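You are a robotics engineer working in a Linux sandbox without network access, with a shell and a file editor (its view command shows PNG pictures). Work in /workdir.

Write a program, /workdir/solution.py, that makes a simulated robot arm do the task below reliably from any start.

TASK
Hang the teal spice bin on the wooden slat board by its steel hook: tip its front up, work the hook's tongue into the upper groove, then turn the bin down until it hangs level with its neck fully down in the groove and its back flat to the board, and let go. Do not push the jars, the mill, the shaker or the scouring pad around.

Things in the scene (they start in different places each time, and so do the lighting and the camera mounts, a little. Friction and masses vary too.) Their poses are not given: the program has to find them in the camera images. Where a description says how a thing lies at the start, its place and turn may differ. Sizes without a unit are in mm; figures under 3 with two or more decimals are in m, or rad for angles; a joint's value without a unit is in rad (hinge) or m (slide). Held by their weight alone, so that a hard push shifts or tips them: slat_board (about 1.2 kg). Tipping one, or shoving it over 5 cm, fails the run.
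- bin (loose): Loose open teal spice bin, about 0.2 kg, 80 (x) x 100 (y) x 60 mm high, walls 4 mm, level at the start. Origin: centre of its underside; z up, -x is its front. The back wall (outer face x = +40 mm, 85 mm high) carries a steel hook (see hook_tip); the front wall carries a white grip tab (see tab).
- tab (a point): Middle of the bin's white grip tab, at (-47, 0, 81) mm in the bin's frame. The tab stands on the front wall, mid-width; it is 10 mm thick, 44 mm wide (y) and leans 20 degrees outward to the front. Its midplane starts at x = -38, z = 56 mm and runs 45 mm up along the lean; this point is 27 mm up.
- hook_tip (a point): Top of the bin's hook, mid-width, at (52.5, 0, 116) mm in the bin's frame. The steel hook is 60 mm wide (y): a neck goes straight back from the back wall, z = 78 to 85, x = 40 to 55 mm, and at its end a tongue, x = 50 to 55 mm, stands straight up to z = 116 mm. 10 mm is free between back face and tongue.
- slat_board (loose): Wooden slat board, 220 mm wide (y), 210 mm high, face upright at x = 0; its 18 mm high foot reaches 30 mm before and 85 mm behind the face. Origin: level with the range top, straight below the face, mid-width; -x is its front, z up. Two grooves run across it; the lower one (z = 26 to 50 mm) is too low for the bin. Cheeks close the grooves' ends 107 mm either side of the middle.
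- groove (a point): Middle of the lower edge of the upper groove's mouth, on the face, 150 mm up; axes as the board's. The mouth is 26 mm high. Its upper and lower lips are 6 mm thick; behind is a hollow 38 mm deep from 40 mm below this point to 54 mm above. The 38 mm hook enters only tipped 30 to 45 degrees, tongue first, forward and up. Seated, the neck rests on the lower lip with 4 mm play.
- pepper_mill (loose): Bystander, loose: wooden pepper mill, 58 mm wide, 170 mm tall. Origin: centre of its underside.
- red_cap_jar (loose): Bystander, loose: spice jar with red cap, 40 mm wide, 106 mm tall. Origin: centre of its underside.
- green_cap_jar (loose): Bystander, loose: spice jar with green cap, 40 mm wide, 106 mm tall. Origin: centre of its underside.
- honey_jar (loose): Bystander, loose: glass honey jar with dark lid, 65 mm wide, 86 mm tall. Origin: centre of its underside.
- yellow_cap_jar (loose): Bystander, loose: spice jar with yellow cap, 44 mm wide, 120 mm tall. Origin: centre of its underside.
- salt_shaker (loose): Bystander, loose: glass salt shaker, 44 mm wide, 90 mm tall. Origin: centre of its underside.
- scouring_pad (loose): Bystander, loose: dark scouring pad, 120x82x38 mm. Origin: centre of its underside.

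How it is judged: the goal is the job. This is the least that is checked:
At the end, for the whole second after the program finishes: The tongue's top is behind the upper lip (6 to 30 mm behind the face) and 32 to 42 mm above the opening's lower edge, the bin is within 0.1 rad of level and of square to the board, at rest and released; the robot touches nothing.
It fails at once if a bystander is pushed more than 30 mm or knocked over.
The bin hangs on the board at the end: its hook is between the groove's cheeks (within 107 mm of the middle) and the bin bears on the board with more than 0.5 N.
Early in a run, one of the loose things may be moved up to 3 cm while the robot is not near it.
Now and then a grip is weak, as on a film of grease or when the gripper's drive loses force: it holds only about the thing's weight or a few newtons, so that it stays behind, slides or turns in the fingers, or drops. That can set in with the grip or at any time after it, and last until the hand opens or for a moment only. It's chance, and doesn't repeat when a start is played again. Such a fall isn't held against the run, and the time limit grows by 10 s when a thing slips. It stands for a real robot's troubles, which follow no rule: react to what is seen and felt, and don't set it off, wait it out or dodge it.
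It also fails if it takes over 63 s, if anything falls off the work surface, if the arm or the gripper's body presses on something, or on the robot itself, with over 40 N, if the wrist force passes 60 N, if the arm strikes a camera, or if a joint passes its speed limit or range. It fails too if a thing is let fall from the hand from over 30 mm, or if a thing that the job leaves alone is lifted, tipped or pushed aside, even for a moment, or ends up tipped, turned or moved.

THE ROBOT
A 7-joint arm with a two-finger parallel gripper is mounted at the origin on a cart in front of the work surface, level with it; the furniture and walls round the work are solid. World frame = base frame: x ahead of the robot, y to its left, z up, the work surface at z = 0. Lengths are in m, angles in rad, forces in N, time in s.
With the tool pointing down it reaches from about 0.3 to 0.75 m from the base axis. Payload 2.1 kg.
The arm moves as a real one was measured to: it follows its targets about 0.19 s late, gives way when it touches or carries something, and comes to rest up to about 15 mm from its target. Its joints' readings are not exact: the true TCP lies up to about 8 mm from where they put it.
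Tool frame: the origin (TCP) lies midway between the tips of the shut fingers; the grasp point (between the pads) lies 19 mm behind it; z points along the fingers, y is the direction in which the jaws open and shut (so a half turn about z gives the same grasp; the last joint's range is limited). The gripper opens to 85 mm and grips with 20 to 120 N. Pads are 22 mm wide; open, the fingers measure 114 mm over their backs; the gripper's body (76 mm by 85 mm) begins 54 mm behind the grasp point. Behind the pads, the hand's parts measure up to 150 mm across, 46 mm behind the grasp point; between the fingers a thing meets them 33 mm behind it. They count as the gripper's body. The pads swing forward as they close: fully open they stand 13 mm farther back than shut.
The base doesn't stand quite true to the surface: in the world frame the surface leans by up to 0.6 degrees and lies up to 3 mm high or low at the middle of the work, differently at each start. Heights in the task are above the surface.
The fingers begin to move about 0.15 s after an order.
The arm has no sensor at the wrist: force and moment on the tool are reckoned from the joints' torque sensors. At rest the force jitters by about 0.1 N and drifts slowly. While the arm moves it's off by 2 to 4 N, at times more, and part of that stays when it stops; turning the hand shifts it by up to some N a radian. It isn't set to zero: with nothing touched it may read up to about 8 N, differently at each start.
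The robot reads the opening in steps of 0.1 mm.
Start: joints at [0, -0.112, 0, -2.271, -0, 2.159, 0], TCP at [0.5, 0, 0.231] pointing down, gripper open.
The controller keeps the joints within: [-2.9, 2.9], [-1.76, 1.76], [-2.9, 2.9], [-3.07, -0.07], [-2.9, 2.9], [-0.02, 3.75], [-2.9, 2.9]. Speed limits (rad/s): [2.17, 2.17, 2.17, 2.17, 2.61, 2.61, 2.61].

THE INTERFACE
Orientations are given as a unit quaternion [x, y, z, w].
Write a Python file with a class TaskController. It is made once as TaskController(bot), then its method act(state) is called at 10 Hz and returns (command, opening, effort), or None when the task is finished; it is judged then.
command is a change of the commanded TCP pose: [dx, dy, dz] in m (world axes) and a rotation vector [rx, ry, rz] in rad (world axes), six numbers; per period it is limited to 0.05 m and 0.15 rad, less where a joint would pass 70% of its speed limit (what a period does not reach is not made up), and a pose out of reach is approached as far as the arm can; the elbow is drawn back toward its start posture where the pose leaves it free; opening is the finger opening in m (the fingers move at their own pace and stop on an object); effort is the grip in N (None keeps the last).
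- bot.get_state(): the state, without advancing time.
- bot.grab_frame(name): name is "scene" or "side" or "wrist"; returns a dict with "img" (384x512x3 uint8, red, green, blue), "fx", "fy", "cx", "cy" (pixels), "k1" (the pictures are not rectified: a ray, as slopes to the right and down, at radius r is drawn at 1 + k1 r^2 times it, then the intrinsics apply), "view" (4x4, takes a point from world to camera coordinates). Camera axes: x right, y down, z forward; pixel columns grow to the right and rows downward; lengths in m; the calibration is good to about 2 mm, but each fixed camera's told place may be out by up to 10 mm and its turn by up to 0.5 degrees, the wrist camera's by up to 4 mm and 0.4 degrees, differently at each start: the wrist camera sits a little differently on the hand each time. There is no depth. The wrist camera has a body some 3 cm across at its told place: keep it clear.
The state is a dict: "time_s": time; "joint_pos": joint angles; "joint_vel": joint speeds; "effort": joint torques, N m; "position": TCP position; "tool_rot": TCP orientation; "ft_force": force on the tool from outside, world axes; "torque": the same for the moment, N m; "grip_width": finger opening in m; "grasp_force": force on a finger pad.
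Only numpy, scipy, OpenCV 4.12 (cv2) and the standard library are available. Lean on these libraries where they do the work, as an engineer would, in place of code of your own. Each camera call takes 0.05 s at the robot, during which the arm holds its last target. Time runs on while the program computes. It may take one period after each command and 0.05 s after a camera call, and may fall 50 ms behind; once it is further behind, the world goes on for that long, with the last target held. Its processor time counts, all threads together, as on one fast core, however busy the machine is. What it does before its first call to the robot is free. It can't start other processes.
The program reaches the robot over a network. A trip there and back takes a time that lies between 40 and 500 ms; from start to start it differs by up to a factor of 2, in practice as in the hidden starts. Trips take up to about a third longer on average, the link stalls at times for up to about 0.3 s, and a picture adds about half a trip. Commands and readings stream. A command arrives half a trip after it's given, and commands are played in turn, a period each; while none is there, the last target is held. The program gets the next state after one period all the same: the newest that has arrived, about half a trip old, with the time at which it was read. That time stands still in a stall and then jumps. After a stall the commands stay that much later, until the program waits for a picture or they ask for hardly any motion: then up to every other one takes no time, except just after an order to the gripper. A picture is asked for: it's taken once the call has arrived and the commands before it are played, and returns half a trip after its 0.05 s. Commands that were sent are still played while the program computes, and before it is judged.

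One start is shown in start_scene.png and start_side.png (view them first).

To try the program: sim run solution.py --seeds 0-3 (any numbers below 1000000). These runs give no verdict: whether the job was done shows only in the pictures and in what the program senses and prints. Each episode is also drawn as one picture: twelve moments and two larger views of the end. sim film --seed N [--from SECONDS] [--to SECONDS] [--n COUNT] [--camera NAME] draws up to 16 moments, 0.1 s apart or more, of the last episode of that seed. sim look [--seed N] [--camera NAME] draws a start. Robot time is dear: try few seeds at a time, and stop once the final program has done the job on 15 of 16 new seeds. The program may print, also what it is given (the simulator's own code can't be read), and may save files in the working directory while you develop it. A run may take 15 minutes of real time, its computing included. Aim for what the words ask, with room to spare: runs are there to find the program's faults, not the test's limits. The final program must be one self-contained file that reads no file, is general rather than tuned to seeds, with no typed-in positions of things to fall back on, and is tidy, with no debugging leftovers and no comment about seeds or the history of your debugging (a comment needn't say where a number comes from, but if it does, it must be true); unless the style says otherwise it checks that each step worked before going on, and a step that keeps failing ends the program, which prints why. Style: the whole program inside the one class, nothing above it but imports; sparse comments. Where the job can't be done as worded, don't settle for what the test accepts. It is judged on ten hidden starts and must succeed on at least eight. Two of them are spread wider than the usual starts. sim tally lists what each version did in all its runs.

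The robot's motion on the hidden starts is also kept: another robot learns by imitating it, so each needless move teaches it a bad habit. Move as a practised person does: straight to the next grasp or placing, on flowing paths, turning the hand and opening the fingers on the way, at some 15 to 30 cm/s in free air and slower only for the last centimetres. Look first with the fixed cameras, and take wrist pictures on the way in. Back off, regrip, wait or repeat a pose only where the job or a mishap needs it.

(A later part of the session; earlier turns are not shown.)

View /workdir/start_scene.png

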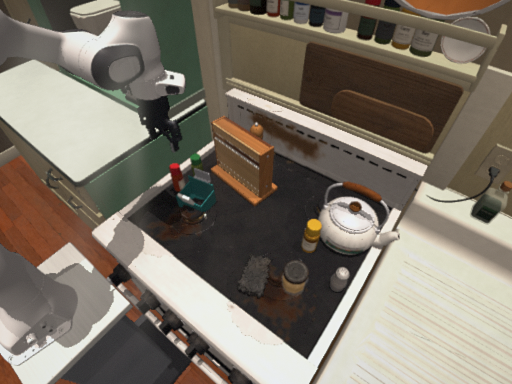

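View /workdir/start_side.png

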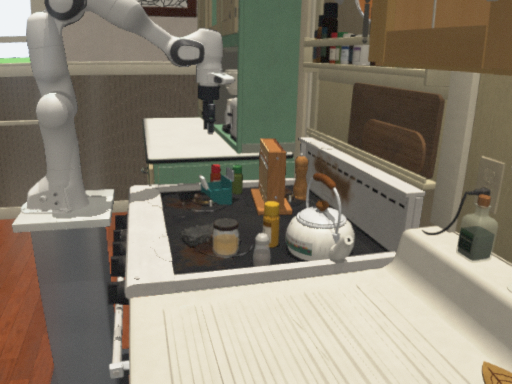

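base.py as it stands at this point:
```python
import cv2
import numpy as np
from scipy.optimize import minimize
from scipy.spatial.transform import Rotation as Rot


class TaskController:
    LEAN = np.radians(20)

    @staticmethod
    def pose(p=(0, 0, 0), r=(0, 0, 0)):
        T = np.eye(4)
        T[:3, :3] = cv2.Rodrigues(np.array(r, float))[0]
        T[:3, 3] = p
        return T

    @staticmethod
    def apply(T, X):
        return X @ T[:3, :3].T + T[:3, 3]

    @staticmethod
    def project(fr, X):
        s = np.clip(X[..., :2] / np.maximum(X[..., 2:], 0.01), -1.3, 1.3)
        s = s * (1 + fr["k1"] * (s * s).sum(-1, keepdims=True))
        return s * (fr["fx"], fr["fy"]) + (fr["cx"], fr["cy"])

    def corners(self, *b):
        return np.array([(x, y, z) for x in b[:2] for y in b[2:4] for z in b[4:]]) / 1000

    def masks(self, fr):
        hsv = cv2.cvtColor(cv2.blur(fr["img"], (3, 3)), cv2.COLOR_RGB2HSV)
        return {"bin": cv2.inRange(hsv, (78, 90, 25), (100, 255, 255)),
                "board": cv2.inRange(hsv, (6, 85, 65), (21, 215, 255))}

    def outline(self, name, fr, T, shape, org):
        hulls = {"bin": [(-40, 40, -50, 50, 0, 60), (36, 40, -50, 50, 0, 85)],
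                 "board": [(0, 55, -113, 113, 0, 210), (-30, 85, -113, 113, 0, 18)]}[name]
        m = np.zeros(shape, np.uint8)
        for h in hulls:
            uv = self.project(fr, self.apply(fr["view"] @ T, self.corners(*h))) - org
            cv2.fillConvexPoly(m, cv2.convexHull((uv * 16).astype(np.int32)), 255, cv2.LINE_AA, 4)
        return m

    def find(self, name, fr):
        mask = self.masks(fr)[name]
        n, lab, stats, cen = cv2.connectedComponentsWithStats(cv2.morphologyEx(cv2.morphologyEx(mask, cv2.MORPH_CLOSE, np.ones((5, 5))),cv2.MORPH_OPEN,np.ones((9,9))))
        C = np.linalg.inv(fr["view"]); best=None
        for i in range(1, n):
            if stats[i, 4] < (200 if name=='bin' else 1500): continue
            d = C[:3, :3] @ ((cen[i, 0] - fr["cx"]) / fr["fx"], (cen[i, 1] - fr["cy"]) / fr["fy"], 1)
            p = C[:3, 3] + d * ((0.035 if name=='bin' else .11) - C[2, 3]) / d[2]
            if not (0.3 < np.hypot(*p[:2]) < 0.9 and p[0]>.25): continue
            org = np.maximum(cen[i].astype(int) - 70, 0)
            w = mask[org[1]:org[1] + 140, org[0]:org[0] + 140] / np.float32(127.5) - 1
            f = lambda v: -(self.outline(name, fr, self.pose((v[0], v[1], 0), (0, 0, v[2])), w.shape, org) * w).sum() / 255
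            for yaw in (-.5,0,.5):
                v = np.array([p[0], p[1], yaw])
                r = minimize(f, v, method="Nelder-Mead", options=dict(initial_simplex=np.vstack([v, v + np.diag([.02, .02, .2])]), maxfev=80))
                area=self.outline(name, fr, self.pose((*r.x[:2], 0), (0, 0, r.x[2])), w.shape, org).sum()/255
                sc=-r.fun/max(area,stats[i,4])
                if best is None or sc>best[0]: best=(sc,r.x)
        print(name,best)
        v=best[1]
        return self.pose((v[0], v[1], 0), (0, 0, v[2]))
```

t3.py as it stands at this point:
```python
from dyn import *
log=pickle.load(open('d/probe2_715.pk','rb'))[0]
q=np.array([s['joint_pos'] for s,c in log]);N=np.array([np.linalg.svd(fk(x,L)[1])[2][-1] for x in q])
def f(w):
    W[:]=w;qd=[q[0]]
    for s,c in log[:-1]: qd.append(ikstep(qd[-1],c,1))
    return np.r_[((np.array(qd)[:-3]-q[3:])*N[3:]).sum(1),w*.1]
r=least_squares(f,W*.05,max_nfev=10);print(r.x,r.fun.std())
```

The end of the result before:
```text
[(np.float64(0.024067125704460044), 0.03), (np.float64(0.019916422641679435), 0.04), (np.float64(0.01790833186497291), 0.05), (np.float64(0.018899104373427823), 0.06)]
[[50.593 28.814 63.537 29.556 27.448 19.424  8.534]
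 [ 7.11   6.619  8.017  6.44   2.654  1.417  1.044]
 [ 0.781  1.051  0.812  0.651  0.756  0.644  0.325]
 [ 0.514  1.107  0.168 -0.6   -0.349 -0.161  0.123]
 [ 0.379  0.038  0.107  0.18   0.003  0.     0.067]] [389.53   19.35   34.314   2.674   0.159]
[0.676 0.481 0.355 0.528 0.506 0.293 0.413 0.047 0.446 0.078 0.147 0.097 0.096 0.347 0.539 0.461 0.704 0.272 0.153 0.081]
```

```bash
cd /workdir; for s in $(seq 4 33); do sim look --seed $s; done | awk '{print $2}' > l.txt; python3 -c "
import cv2,numpy as np
I=[cv2.putText(cv2.resize(cv2.imread(f.strip())[95:315,130:360],None,fx=1.4,fy=1.4,interpolation=cv2.INTER_CUBIC),str(i+4),(5,25),0,.8,(0,255,255),2) for i,f in enumerate(open('l.txt'))]
cv2.imwrite('t.png',np.vstack([np.hstack(I[i:i+6]) for i in range(0,30,6)]))"
```

View /workdir/t.png

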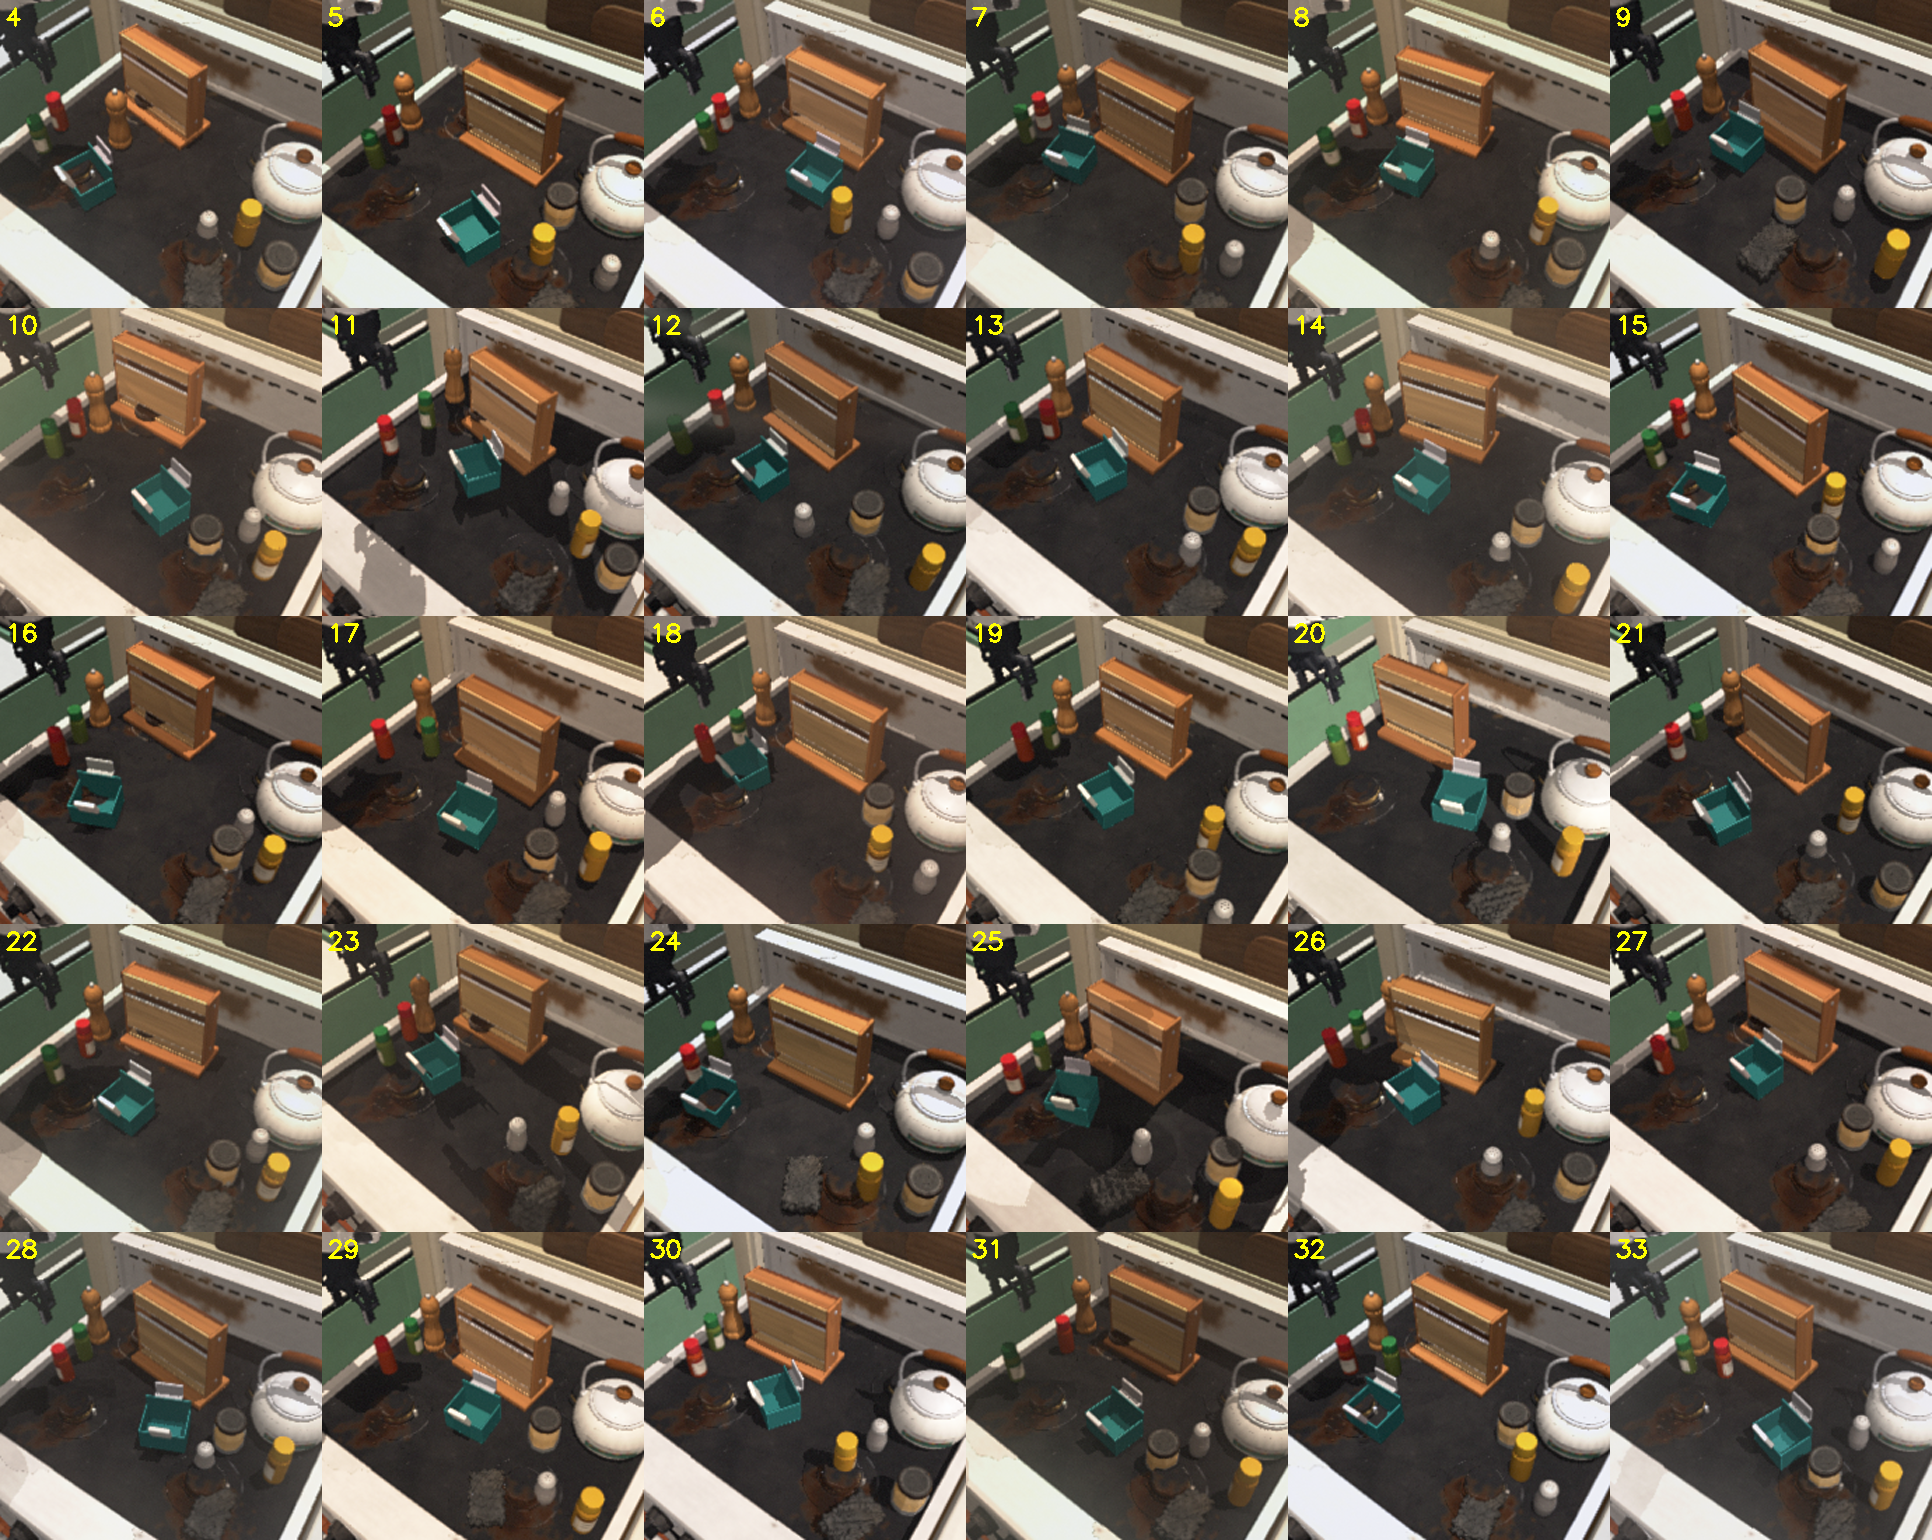

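```bash
cd /workdir; cat > vis.py <<'E'
import itertools

import cv2
import numpy as np
from scipy.interpolate import CubicHermiteSpline, PchipInterpolator
from scipy.ndimage import gaussian_filter1d
from scipy.optimize import minimize
from scipy.spatial.transform import Rotation


class TaskController:
    """Hangs the spice bin on the slat board, holding it by the flats of its tab."""

    # Shapes: boxes (x0, x1, y0, y1, z0, z1) in mm, with their material.
    AIR, TEAL, PALE, WOOD, DARK, HAND = range(6)
    BIN = [((-40, 40, -50, 50, 0, 4), TEAL), ((-40, -36, -50, 50, 0, 60), TEAL),
           ((36, 40, -50, 50, 0, 85), TEAL), ((-40, 40, -50, -46, 0, 60), TEAL),
           ((-40, 40, 46, 50, 0, 60), TEAL), ((40, 55, -30, 30, 78, 85), PALE),
           ((50, 55, -30, 30, 78, 116), PALE)]
    TAB = (-5, 5, -22, 22, -27, 18)
    BOARD = [((-30, 85, -117, 117, 0, 18), WOOD), ((0, 6, -107, 107, 18, 147), WOOD),
             ((0, 6, -107, 107, 147, 150), PALE), ((0, 6, -107, 107, 176, 210), WOOD),
             ((0, 56, -107, 107, 204, 210), WOOD), ((44, 50, -107, 107, 18, 204), DARK),
             ((6, 44, -107, 107, 100, 110), DARK), ((-2, 58, 107, 117, 18, 212), WOOD),
             ((-2, 58, -117, -107, 18, 212), WOOD)]
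    LEAN = np.radians(20)

    # Blocks of the filter's state. The last three hold for one picture only.
    BLOCK = {"joints": slice(0, 7), "scene": slice(7, 13), "side": slice(13, 19),
             "wrist": slice(19, 25), "board": slice(25, 31), "bin": slice(31, 37),
             "board moved": slice(37, 43), "bin moved": slice(43, 49), "play": slice(49, 55)}

    def __init__(self, bot):
        cv2.setNumThreads(1)
        self.bot = bot
        self.tab = self.pose((-0.0472, 0, 0.0814), (0, -self.LEAN, 0))
        self.boxes = {"bin": [self.box(*b) for b in self.BIN] + [self.box(self.TAB, self.PALE, self.tab)],
                      "board": [self.box(*b) for b in self.BOARD]}
        self.edges = {"bin": self.edge_points("bin", 0.005), "board": self.edge_points("board", 0.008)}
        self.hulls = {
            "bin": [self.box((-40, 40, -50, 50, 0, 60), self.TEAL)] + [self.boxes["bin"][i] for i in (2, 5, 6, 7)],
            "board": [self.box((-2, 58, -117, 117, 0, 211), self.WOOD), self.boxes["board"][0]]}
        self.anchor = {}
        self.held = False
        self.mount = None
        self.x, self.P = np.zeros(55), np.eye(55)
        self.reset("joints", [0.003] * 7)
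        self.reset("scene", [0.006] * 3 + [0.005] * 3)
        self.reset("side", [0.006] * 3 + [0.005] * 3)
        self.reset("wrist", [0.002] * 3 + [0.004] * 3)
        #INIT

    # ---------------------------------------------------------------- geometry

    @staticmethod
    def pose(p=(0, 0, 0), r=(0, 0, 0)):
        T = np.eye(4)
        T[:3, :3] = cv2.Rodrigues(np.array(r, float))[0]
        T[:3, 3] = p
        return T

    @staticmethod
    def apply(T, X):
        return X @ T[:3, :3].T + T[:3, 3]

    @staticmethod
    def minus(A, B):
        """The shift and turn, in world axes, that take pose B to pose A."""
        return np.r_[A[:3, 3] - B[:3, 3], Rotation.from_matrix(A[:3, :3] @ B[:3, :3].T).as_rotvec()]

    def plus(self, T, d):
        out = self.pose(T[:3, 3] + d[:3], d[3:])
        out[:3, :3] = out[:3, :3] @ T[:3, :3]
        return out

    @staticmethod
    def jacobian(q, length=0.2804):
        """Arm Jacobian for the point that far along the tool axis from the wrist; by default the TCP."""
        links = [(0, 0.333, 0), (0, 0, -1), (0, 0.316, 1), (0.0825, 0, 1),
                 (-0.0825, 0.384, -1), (0, 0, 1), (0.088, 0, 1)]
        T, axes, origins = np.eye(4), [], []
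        for (a, d, s), cq, sq in zip(links, np.cos(q), np.sin(q)):
            c = 1 - abs(s)
            T = T @ [[cq, -sq, 0, a], [sq * c, cq * c, -s, -s * d], [sq * s, cq * s, c, c * d], [0, 0, 0, 1]]
            axes.append(T[:3, 2])
            origins.append(T[:3, 3])
        return np.hstack([np.cross(axes, T[:3, 3] + length * T[:3, 2] - origins), axes]).T

    def box(self, limits, material, frame=np.eye(4)):
        span = np.reshape(limits, (3, 2)) / 1000
        T = frame @ self.pose(span.mean(1))
        return {"pose": T, "half": np.ptp(span, axis=1) / 2, "material": material,
                "corners": self.apply(frame, np.array(list(itertools.product(*span))))}

    def edge_points(self, name, spacing):
        """Rows of (point, direction) along the edges of a thing's boxes."""
        rows = []
        for box in self.boxes[name]:
            for i, bit in itertools.product(range(8), (1, 2, 4)):
                a, b = box["corners"][[i, i | bit]]
                length = np.linalg.norm(b - a)
                n = int(length / spacing + 1e-6)
                rows += [np.r_[a + (b - a) * (k + 0.5) / n, (b - a) / length] for k in range(n)]
        return np.unique(np.round(rows, 6), axis=0)

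    @staticmethod
    def project(frame, X):
        s = np.clip(X[..., :2] / np.maximum(X[..., 2:], 0.01), -1.5, 1.5)
        s = s * (1 + frame["k1"] * np.minimum((s * s).sum(-1, keepdims=True), 2))
        return s * (frame["fx"], frame["fy"]) + (frame["cx"], frame["cy"])

    # ---------------------------------------------------------------- estimates

    def reset(self, block, sigma):
        b = self.BLOCK[block]
        self.x[b] = self.P[b] = self.P[:, b] = 0
        self.P[b, b] = np.diag(np.square(sigma))

    def error(self, block):
        return self.pose(*self.x[self.BLOCK[block]].reshape(2, 3))

    def where(self, name):
        """Pose of a thing in the world, or of the held bin in the hand."""
        d = self.x[self.BLOCK[name]] + self.x[self.BLOCK[name + " moved"]]
        return self.anchor[name] @ self.pose(d[:3], d[3:])

    def place(self, name, T, sigma):
        self.anchor[name] = T
        self.reset(name, sigma)

    def camera(self, frame):
        """Corrected poses of the world, the hand and the things, in the camera's coordinates."""
        hand = self.plus(frame["hand"], frame["J"] @ self.x[:7] + self.x[self.BLOCK["play"]])
        view = self.error(frame["name"]) @ frame["view"]
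        if frame["name"] == "wrist":
            view = view @ frame["hand"] @ np.linalg.inv(hand)
        seen = {"world": view, "hand": view @ hand}
        for name in self.anchor:
            seen[name] = seen["hand" if name == "bin" and self.held else "world"] @ self.where(name)
        return seen

    # ---------------------------------------------------------------- coarse vision

    def colours(self, img):
        hsv = cv2.cvtColor(cv2.blur(img, (3, 3)), cv2.COLOR_RGB2HSV)
        return {self.TEAL: cv2.inRange(hsv, (76, 60, 25), (102, 255, 255)),
                self.WOOD: cv2.inRange(hsv, (6, 80, 75), (21, 215, 255)),
                self.PALE: cv2.inRange(hsv, (0, 0, 95), (180, 59, 255)), "hsv": hsv}

    def silhouette(self, name, frame, T, shape, origin=0):
        labels = np.zeros(shape, np.uint8)
        uv = self.project(frame, self.apply(T, np.array([h["corners"] for h in self.hulls[name]]))) - origin
        for hull, points in zip(self.hulls[name], (uv * 16).astype(np.int32)):
            cv2.fillConvexPoly(labels, cv2.convexHull(points), hull["material"], cv2.LINE_8, 4)
        return labels

    def match(self, name, frame, guesses, keep=3):
        """Slides and turns the best of the guessed poses to fit the colours. Returns (score, pose)."""
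        view = self.camera(frame)["world"]
        corners = np.vstack([h["corners"] for h in self.hulls[name]])
        uv = np.vstack([self.project(frame, self.apply(view @ T, corners)) for T in guesses])
        size = np.array(frame["img"].shape[1::-1])
        lo = np.clip(uv.min(0) - 30, 0, size - 2).astype(int)
        hi = np.clip(uv.max(0) + 30, lo + 2, size).astype(int)
        masks = {h["material"]: frame["colours"][h["material"]][lo[1]:hi[1], lo[0]:hi[0]] > 0
                 for h in self.hulls[name]}

        def moved(T, v):
            return self.plus(T, np.array([v[0], v[1], 0, 0, 0, v[2]]))

        def drawn(T):
            return self.silhouette(name, frame, view @ T, (hi - lo)[::-1], lo)

        def cost(v, T):
            labels = drawn(moved(T, v))
            return np.count_nonzero(labels) - 2 * sum(np.count_nonzero(m & (labels == k)) for k, m in masks.items())

        simplex = np.vstack([np.zeros(3), np.diag([0.015, 0.015, 0.15])])
        fits = [(minimize(cost, simplex[0], (T,), "Nelder-Mead", options={"initial_simplex": simplex, "maxfev": 60}), T)
                for T in sorted(guesses, key=lambda T: cost(simplex[0], T))[:keep]]
        fit, T = min(fits, key=lambda f: f[0].fun)
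        T = moved(T, fit.x)
        return -fit.fun / max(np.count_nonzero(drawn(T)), 1), T

    def blobs(self, frame, material, width, area, height):
        """Where the middles of a colour's patches lie at that height, if within the arm's work area."""
        mask = cv2.morphologyEx(frame["colours"][material], cv2.MORPH_CLOSE, np.ones((7, 7)))
        mask = cv2.morphologyEx(mask, cv2.MORPH_OPEN, np.ones((width, width)))
        _, _, stats, centres = cv2.connectedComponentsWithStats(mask)
        eye = np.linalg.inv(self.camera(frame)["world"])
        for u, v in centres[1:][stats[1:, cv2.CC_STAT_AREA] > area]:
            ray = eye[:3, :3] @ ((u - frame["cx"]) / frame["fx"], (v - frame["cy"]) / frame["fy"], 1)
            p = eye[:3, 3] + ray * (height - eye[2, 3]) / ray[2]
            if p[0] > 0.25 and np.hypot(p[0], p[1]) < 0.92:
                yield p

    def find_board(self, frame):
        fits = [self.match("board", frame, [self.pose((p[0], p[1], 0), (0, 0, yaw)) @ self.pose((-0.028, 0, 0))
                                            for yaw in np.linspace(-0.8, 0.8, 9)], 2)
                for p in self.blobs(frame, self.WOOD, 19, 1000, 0.105)]
        score, T = max(fits, key=lambda f: f[0], default=(0, None))
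        return T if score > 0.3 else None

    def find_bin(self, frame):
        fits = [self.match("bin", frame, [self.pose((p[0], p[1], 0), (0, 0, yaw))
                                          for yaw in np.radians(range(0, 360, 15))], 4)
                for p in self.blobs(frame, self.TEAL, 7, 200, 0.035)]
        score, T = max(fits, key=lambda f: f[0], default=(0, None))
        return T if score > 0.3 else None

    # ---------------------------------------------------------------- fine vision

    def cast(self, solids, rays):
        """Depth and material of the first box that each camera ray meets."""
        depth, material = np.full(len(rays), 9.0, np.float32), np.full(len(rays), self.AIR)
        rays = np.float32(rays.T)
        for T, box in solids:
            T = T @ box["pose"]
            inverse = 1 / (np.float32(T[:3, :3].T) @ rays + np.float32(1e-12))
            middle = np.float32(T[:3, 3] @ T[:3, :3])[:, None] * inverse
            half = np.float32(box["half"])[:, None] * np.abs(inverse)
            near, far = (middle - half).max(0), (middle + half).min(0)
            hit = (near < far) & (near > 0) & (near < depth)
            depth[hit], material[hit] = near[hit], box["material"]
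        return depth, material

    def contrast(self, inner, outer):
        """The mix of red, green and blue that drops from one material to the other, if there is one."""
        if inner == self.TEAL and outer not in (self.TEAL, self.HAND):
            return -1, 0.5, 0.5
        return {(self.WOOD, self.AIR): (0.7, 0, -0.7), (self.PALE, self.AIR): (0, 0, 0.5),
                (self.PALE, self.WOOD): (-0.6, 0, 1), (self.PALE, self.DARK): (0, 0.3, 0.3),
                (self.WOOD, self.DARK): (0.6, 0, 0)}.get((inner, outer), (0, 0, 0))

    def outline(self, name, frame):
        """A thing's visible edge points between unlike materials, their normals and colour mixes."""
        seen = self.camera(frame)
        solids = [(seen[n], b) for n in self.anchor for b in self.boxes[n]]
        w = 500 * frame["opening"]
        for limits in ((-13, 13, w - 1, w + 12, -50, 2), (-13, 13, -w - 12, 1 - w, -50, 2),
                       (-17, 17, -w - 32, w + 32, -70, -33), (-21, 21, -75, 75, -120, -55),
                       (-39, 39, -48, 48, -300, -75)):
            solids.append((seen["hand"], self.box(limits, self.HAND)))
        points, along = np.hsplit(self.edges[name], 2)
        X = self.apply(seen[name], points)
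        uv = self.project(frame, X)
        inside = (X[:, 2] > 0.03) & np.all((uv > 4) & (uv < np.array(frame["img"].shape[1::-1]) - 5), axis=1)
        points, X = points[inside], X[inside]
        normal = np.cross(X, along[inside] @ seen[name][:3, :3].T) * (1, 1, 0)
        normal /= np.linalg.norm(normal, axis=1, keepdims=True) + 1e-12
        rays = X / X[:, 2:] + np.array([-2.5, -0.2, 0.2, 2.5])[:, None, None] * normal / frame["fx"]
        depth, m = (a.reshape(4, -1) for a in self.cast(solids, rays.reshape(-1, 3)))
        table = np.array([[self.contrast(a, b) for b in range(6)] for a in range(6)])
        flip = ~table[m[1], m[2]].any(1)
        mix = table[m[1], m[2]] + table[m[2], m[1]]
        normal[flip] *= -1
        good = (m[0] == m[1]) & (m[2] == m[3]) & mix.any(1) & (np.abs(depth[1:3].min(0) - X[:, 2]) < 0.004)
        return points[good], normal[good, :2], np.float32(mix[good])

    def search(self, frame, uv, normal, mix, reach):
        """Offsets along the normals to the colour steps in the picture; nan where there is none."""
        s = np.arange(-reach - 3, reach + 4)
        grid = np.float32(uv[:, None] + s[:, None] * normal[:, None])
        strip = cv2.remap(frame["smooth"], grid, None, cv2.INTER_LINEAR, borderMode=cv2.BORDER_REPLICATE)
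        level = (strip @ mix[:, :, None])[..., 0]
        drop = level[:, 1:-3] - level[:, 3:-1]
        before, here, after = drop[:, :-2], drop[:, 1:-1], drop[:, 2:]
        valid = (here >= before) & (here > after) & (here > 6) & (level[:, 6:] < 0.7 * level[:, 1:-5])
        score = valid * np.minimum(here, 25) / (1 + (2 * s[3:-3] / reach) ** 2)
        best = np.arange(len(uv)), score.argmax(1)
        bend = np.minimum(before[best] - 2 * here[best] + after[best], -1e-6)
        return np.where(valid[best], s[3:-3][best[1]] + (before[best] - after[best]) / (2 * bend), np.nan)

    def sensitivity(self, name, frame, seen, X, normal):
        """How far each edge point moves along its normal, in pixels, per unit of the state."""
        g = np.c_[normal, -(normal * X[:, :2]).sum(1) / X[:, 2]] * frame["fx"] / X[:, 2:]

        def about(T, origin):
            return np.hstack([g @ T[:3, :3], np.cross(X - origin, g) @ T[:3, :3]])

        H = np.zeros((len(X), len(self.x)))
        H[:, self.BLOCK[name]] = H[:, self.BLOCK[name + " moved"]] = about(seen[name], seen[name][:3, 3])
        H[:, self.BLOCK[frame["name"]]] = about(np.eye(4), 0)
        carried = int(name == "bin" and self.held) - int(frame["name"] == "wrist")
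        H[:, self.BLOCK["play"]] = carried * about(seen["world"], seen["hand"][:3, 3])
        H[:, :7] = H[:, self.BLOCK["play"]] @ frame["J"]
        return H

    def refine(self, frame, names=("bin", "board"), hints=None):
        """Iterated Kalman update on the things' edges. Returns the share of each outline that fits."""
        on_surface = [0.01, 0.01, 1e-5, 1e-5, 1e-5, 0.05]
        self.reset("board moved", on_surface)
        self.reset("bin moved", [0.004] * 3 + [0.05] * 3 if self.held else on_surface)
        self.reset("play", [0.0003] * 3 + [0.001] * 3)
        prior, information = self.x.copy(), np.linalg.inv(self.P)
        for name, T in (hints or {}).items():
            self.x[self.BLOCK[name + " moved"]] = self.minus(np.linalg.inv(self.where(name)) @ T, np.eye(4))
        fit = dict.fromkeys(names, 0.0)
        for stage, reach in enumerate((12, 6, 3) if frame["name"] == "wrist" else (6, 3, 2)):
            if stage != 1:
                outlines = {n: o for n in names if len((o := self.outline(n, frame))[0]) > 10}
            seen, found = self.camera(frame), {}
            for name, (points, normal, mix) in outlines.items():
                uv = self.project(frame, self.apply(seen[name], points))
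                found[name] = (uv * normal).sum(1) + self.search(frame, uv, normal, mix, reach)
            for scale in (reach / 2, reach / 4, reach / 6):
                seen = self.camera(frame)
                A, b = information.copy(), information @ (prior - self.x)
                for name, (points, normal, _) in outlines.items():
                    X = self.apply(seen[name], points)
                    r = np.nan_to_num(found[name] - (self.project(frame, X) * normal).sum(1), nan=1e6)
                    H = self.sensitivity(name, frame, seen, X, normal)
                    weighted = H.T / (1 + (r / scale) ** 2)
                    A += weighted @ H
                    b += weighted @ r
                    fit[name] = np.mean(np.abs(r) < 1.2)
                self.x += np.linalg.solve(A, b)
        self.P = np.linalg.inv(A)
        for name in self.anchor:
            self.absorb(name)
        self.x[self.BLOCK["play"]] = 0
        return fit

    def absorb(self, name):
        """Takes over a thing's movement since the last picture if it is significant, else rules it out."""
        b, m = self.BLOCK[name], self.BLOCK[name + " moved"]
        F = np.eye(len(self.x))
        information = np.linalg.inv(self.P[m, m])
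        if self.x[m] @ information @ self.x[m] > 25:
            F[b, m] = np.eye(6)
        else:
            F[:, m] -= self.P[:, m] @ information
        self.x, self.P = F @ self.x, F @ self.P @ F.T
        self.reset(name + " moved", np.ones(6))
E
cat > dbg.py <<'E'
import cv2,numpy as np
np.set_printoptions(precision=1,suppress=True,linewidth=220)
def draw(c,fr,z=2,crop=True):
    im=fr['img'][...,::-1];o=np.array([0,0])
    if fr['name']!='wrist' and crop: o=np.array([130,90]);im=im[90:282,130:386];z*=2
    im=cv2.resize(im,None,fx=z,fy=z,interpolation=cv2.INTER_CUBIC);seen=c.camera(fr)
    for n in c.anchor:
        p,nr,mix=c.outline(n,fr)
        if not len(p): continue
        uv=c.project(fr,c.apply(seen[n],p));r=c.search(fr,uv,nr,mix,4)
        for a,b,d in zip(uv,nr,r):
            P=lambda v:tuple(np.round((v-o+.5)*z-.5).astype(int).tolist())
            if np.isfinite(d): cv2.line(im,P(a),P(a+b*d),(255,0,255))
            cv2.circle(im,P(a),1,(0,255,0) if abs(d)<.7 else (255,0,0) if np.isfinite(d) else (0,0,255),-1)
    return im
def sheet(I,n=3,f='t.png'):
    I=I+[I[0]*0]*(-len(I)%n);cv2.imwrite(f,np.vstack([np.hstack(I[i:i+n]) for i in range(0,len(I),n)]))
def resid(c,fr,acc):
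    seen=c.camera(fr)
    for n in c.anchor:
        p,nr,mix=c.outline(n,fr)
        if not len(p): continue
        X=c.apply(seen[n],p);r=c.search(fr,c.project(fr,X),nr,mix,4)*X[:,2]/fr['fx']*1e3
        D={tuple(e[:3]):e[3:] for e in c.edges[n]}
        for a,d in zip(p,r):
            k=tuple('*' if abs(t)>.1 else str(round(v*1e3)) for v,t in zip(a,D[tuple(a)]));acc.setdefault((n,' '.join(k),fr['name']),[]).append(d)
def show(acc,m=8):
    for k in sorted(acc):
        v=np.array(acc[k]);g=v[np.isfinite(v)]
        if len(v)>m: print(k,len(v),len(g),np.percentile(g,[25,50,75]).round(2).tolist() if len(g) else '')
E
cat > t4.py <<'E'
from vis import *
from dbg import *
import pickle,time
log,F,B,N=pickle.load(open('d/probe2_715.pk','rb'))
c=TaskController(None);I=[];acc={}
H=lambda st:c.pose(st['position'],Rotation.from_quat(st['tool_rot']).as_rotvec())
mount=F[2]['view']@H(F[2]['st'])
for f in F:
    t=time.time()
    f['hand']=np.linalg.inv(f['view'])@mount if f['name']=='wrist' else H(f['st']);f['J']=c.jacobian(f['st']['joint_pos']);f['opening']=f['st']['grip_width'];f['colours']=c.colours(f['img']);f['smooth']=cv2.GaussianBlur(np.float32(f['img']),(0,0),.6)
    if not c.anchor:
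        for n,T in(('board',c.find_board(f)),('bin',c.find_bin(f))): c.place(n,T,[.02,.02,.003,.006,.006,.1])
    fit=c.refine(f);print(f['name'],round(time.time()-t,3),np.array(list(fit.values()))*100,*[c.minus(c.where(n),np.eye(4))*1e3 for n in c.anchor],c.x[19:25]*1e3,c.x[:7]*1e3)
    I.append(draw(c,f,1.5));resid(c,f,acc)
print(np.sqrt(np.diag(c.P))[:37]*1e3)
sheet([I[i] for i in(0,1,3,5,6,8,9,10,12)]);show(acc)
E
OMP_NUM_THREADS=1 python3 t4.py
```

View /workdir/t.png

```text
scene 0.052 [100.   67.3] [ 719.  -130.6   -1.9    0.1   -1.2  165.5] [ 546.2 -178.4    0.9    0.8    2.  -157.4] [0. 0. 0. 0. 0. 0.] [0. 0. 0. 0. 0. 0. 0.]
side 0.019 [63.2 87.2] [ 720.1 -126.3   -2.8   -0.9    0.3  159.9] [ 546.8 -175.     0.9    1.4    1.6 -154. ] [0. 0. 0. 0. 0. 0.] [0. 0. 0. 0. 0. 0. 0.]
wrist 0.016 [93.5  0. ] [ 719.8 -134.5   -3.2   -2.1   -0.4  157.6] [ 546.  -184.1    1.4   -0.9   -2.7 -146. ] [-1.3 -0.  -0.1 -2.7 -3.  -1.3] [ 0.9  1.6  0.8 -1.5  2.  -1.5  0.5]
wrist 0.018 [96.1 70.3] [ 716.9 -134.6   -3.3   -0.5    0.3  158.2] [ 543.6 -183.6    1.     0.9   -3.  -148.5] [-2.   2.4  0.1 -4.1 -2.5 -1. ] [ 1.5  0.8  1.5 -1.3  0.6 -2.2  0.5]
wrist 0.018 [89.9 66. ] [ 714.5 -136.7   -1.4   -2.     3.9  166.2] [ 542.3 -183.8   -0.2   -0.7   -1.3 -151.7] [-2.4  1.9 -0.5 -3.4 -0.5 -2.3] [ 1.4  2.1  1.2 -2.4  1.5 -2.7  1.5]
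wrist 0.019 [19.8 66.4] [ 715.9 -136.    -1.8   -2.9    7.   169.6] [ 537.6 -179.1    0.1   -0.2   -1.9 -129.8] [-2.1  1.9 -0.6 -4.  -0.8 -2.4] [ 1.7  1.4  1.6 -2.   1.8 -2.5  1.5]
wrist 0.019 [ 9.9 58.1] [ 715.5 -135.6   -1.7   -1.2    5.2  172.3] [ 539.4 -168.8    0.1    0.2   -1.5  -36.5] [-2.   1.9 -0.1 -4.  -0.2 -1.8] [ 1.5  1.4  2.2 -2.5  3.5 -2.7  1.3]
wrist 0.018 [17.8 88.6] [ 714.4 -135.2   -0.4    2.5    2.9  176. ] [ 538.4 -170.2    0.9    0.9   -0.5  -40. ] [-1.8  1.9  1.1 -3.8  0.2 -0.3] [ 1.3  1.5  2.  -2.7  6.  -3.4  0.5]
wrist 0.019 [27.8 91.3] [ 714.2 -135.7    0.5    4.3    1.7  174.9] [ 537.8 -171.6    1.     2.3    0.2  -90.8] [-1.5  1.8  1.4 -3.9  0.7 -0.4] [ 2.4  1.4  0.3 -2.2  8.2 -3.5  0.6]
wrist 0.017 [12.4 73.8] [ 713.8 -136.4    0.7    4.     1.8  174. ] [ 538.  -170.8    0.9    2.5    0.6  -18.5] [-1.5  1.8  0.8 -4.4  1.  -0.1] [ 1.8  1.5  0.1 -1.4  8.3 -4.   0.5]
wrist 0.017 [ 7.3 46.6] [ 713.3 -132.3    0.9    3.4    2.1  180. ] [ 538.3 -170.6    1.1    2.3    1.3   -8.2] [-1.6  1.7  1.  -4.4  1.4 -0.1] [ 1.8  1.5  0.1 -1.2  8.3 -4.1  0.6]
wrist 0.016 [ 4.5 43.1] [ 712.9 -134.2    1.1    4.3    1.7  166.2] [ 545.1 -157.1    1.2    2.8    1.4  -28.2] [-1.6  1.5  0.9 -5.5  1.8 -0.1] [ 2.   1.5 -0.2 -0.8  8.5 -3.8  0.7]
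wrist 0.016 [ 9.8 73.9] [ 712.9 -133.9    1.1    6.     1.4  174. ] [ 543.5 -160.2    1.2    2.7    1.5  -58.3] [-1.6  1.5  1.  -5.   1.6 -0.2] [ 2.3  1.3 -0.3 -1.1  8.4 -4.1  0.7]
[ 2.6  2.2  2.2  2.   1.2  2.   2.6  3.2  3.5  2.4  3.7  3.5  3.5  4.1  4.3  3.7  2.9  2.8  3.6  0.7  0.8  0.7  2.1  2.   2.9  1.3  2.1  1.5  2.4  2.6  6.6  1.8  2.5  1.4  3.9  2.8 33.9]
('bin', '* -22 *', 'scene') 12 12 [-0.39, -0.06, 0.05]
('bin', '* -22 *', 'side') 10 10 [0.12, 0.25, 0.43]
('bin', '* -22 *', 'wrist') 65 25 [-0.0, 0.37, 0.78]
('bin', '* -50 0', 'scene') 16 16 [0.19, 0.29, 0.43]
('bin', '* -50 0', 'side') 16 16 [-9.81, -8.09, -5.63]
('bin', '* -50 60', 'wrist') 63 20 [-0.53, 0.02, 0.16]
('bin', '* 22 *', 'wrist') 101 31 [-0.29, 0.11, 0.3]
('bin', '* 30 78', 'wrist') 17 3 [-2.43, -0.08, 0.05]
('bin', '* 50 0', 'wrist') 139 27 [-0.27, -0.04, 0.13]
('bin', '* 50 60', 'scene') 13 13 [0.39, 0.5, 0.65]
('bin', '* 50 60', 'side') 14 14 [-0.76, 0.06, 0.99]
('bin', '* 50 60', 'wrist') 16 16 [0.16, 0.24, 0.27]
('bin', '-33 * 58', 'wrist') 63 34 [-0.42, 0.01, 0.24]
('bin', '-40 * 0', 'scene') 20 20 [0.03, 0.28, 0.4]
('bin', '-40 * 0', 'wrist') 47 47 [-0.42, -0.06, 0.11]
('bin', '-40 * 60', 'wrist') 63 30 [-2.92, -1.97, -0.32]
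('bin', '-40 -50 *', 'wrist') 19 19 [-0.28, -0.11, 0.06]
('bin', '-40 50 *', 'wrist') 96 55 [-1.41, -0.21, 0.63]
('bin', '-58 * 97', 'wrist') 67 42 [-0.63, -0.34, -0.03]
('bin', '40 * 0', 'wrist') 38 17 [-1.64, -0.58, 0.46]
('bin', '40 * 85', 'scene') 18 18 [-1.67, -1.28, 0.36]
('bin', '40 * 85', 'side') 11 11 [-1.28, -1.03, -0.67]
('bin', '40 * 85', 'wrist') 73 58 [-2.16, -1.13, 0.0]
('bin', '40 -50 *', 'scene') 17 17 [-0.12, -0.04, 0.15]
('bin', '40 -50 *', 'side') 17 17 [0.5, 0.58, 1.02]
('bin', '40 50 *', 'wrist') 87 18 [-1.2, -0.21, 0.12]
('bin', '55 * 116', 'wrist') 24 11 [-1.51, -0.43, -0.25]
('bin', '55 * 78', 'wrist') 17 4 [0.01, 0.32, 0.45]
('bin', '55 30 *', 'wrist') 32 8 [0.01, 0.07, 0.12]
('board', '* -117 0', 'scene') 14 14 [0.63, 0.79, 0.94]
('board', '* -117 0', 'side') 14 13 [-8.68, -1.51, 0.47]
('board', '* 117 0', 'wrist') 28 28 [1.36, 1.69, 2.69]
('board', '* 117 18', 'wrist') 27 27 [1.19, 1.7, 2.96]
('board', '-2 117 *', 'scene') 24 20 [-2.05, -0.28, 0.65]
('board', '-2 117 *', 'side') 24 24 [-0.68, -0.36, 0.12]
('board', '-2 117 *', 'wrist') 134 108 [-0.85, -0.27, 0.06]
('board', '-30 * 0', 'scene') 21 21 [-6.97, -6.12, -5.05]
('board', '-30 * 0', 'side') 29 23 [-1.77, -0.59, 0.33]
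('board', '-30 * 0', 'wrist') 153 153 [-0.8, -0.19, 0.46]
('board', '-30 * 18', 'wrist') 33 33 [-0.16, 0.24, 0.53]
('board', '-30 117 *', 'wrist') 17 17 [0.43, 0.85, 1.15]
('board', '0 * 147', 'wrist') 97 97 [-0.57, -0.2, 0.1]
('board', '0 * 176', 'scene') 22 22 [-0.15, 0.08, 0.26]
('board', '0 * 176', 'side') 15 15 [-0.48, -0.47, -0.39]
('board', '0 * 176', 'wrist') 78 68 [1.62, 1.9, 2.22]
('board', '44 107 *', 'wrist') 13 1 [-2.41, -2.41, -2.41]
('board', '56 * 210', 'scene') 26 25 [-5.16, -4.64, -4.08]
('board', '56 * 210', 'side') 25 25 [-1.69, -1.58, -1.33]
('board', '56 * 210', 'wrist') 29 20 [-1.65, -1.48, -0.99]
('board', '58 -117 *', 'scene') 21 19 [-0.82, -0.53, -0.4]
('board', '58 -117 *', 'side') 22 22 [-2.72, -0.31, -0.15]
('board', '58 117 *', 'wrist') 29 29 [-1.57, -1.41, -1.11]
('board', '6 * 150', 'wrist') 81 81 [-0.16, -0.02, 0.19]
```

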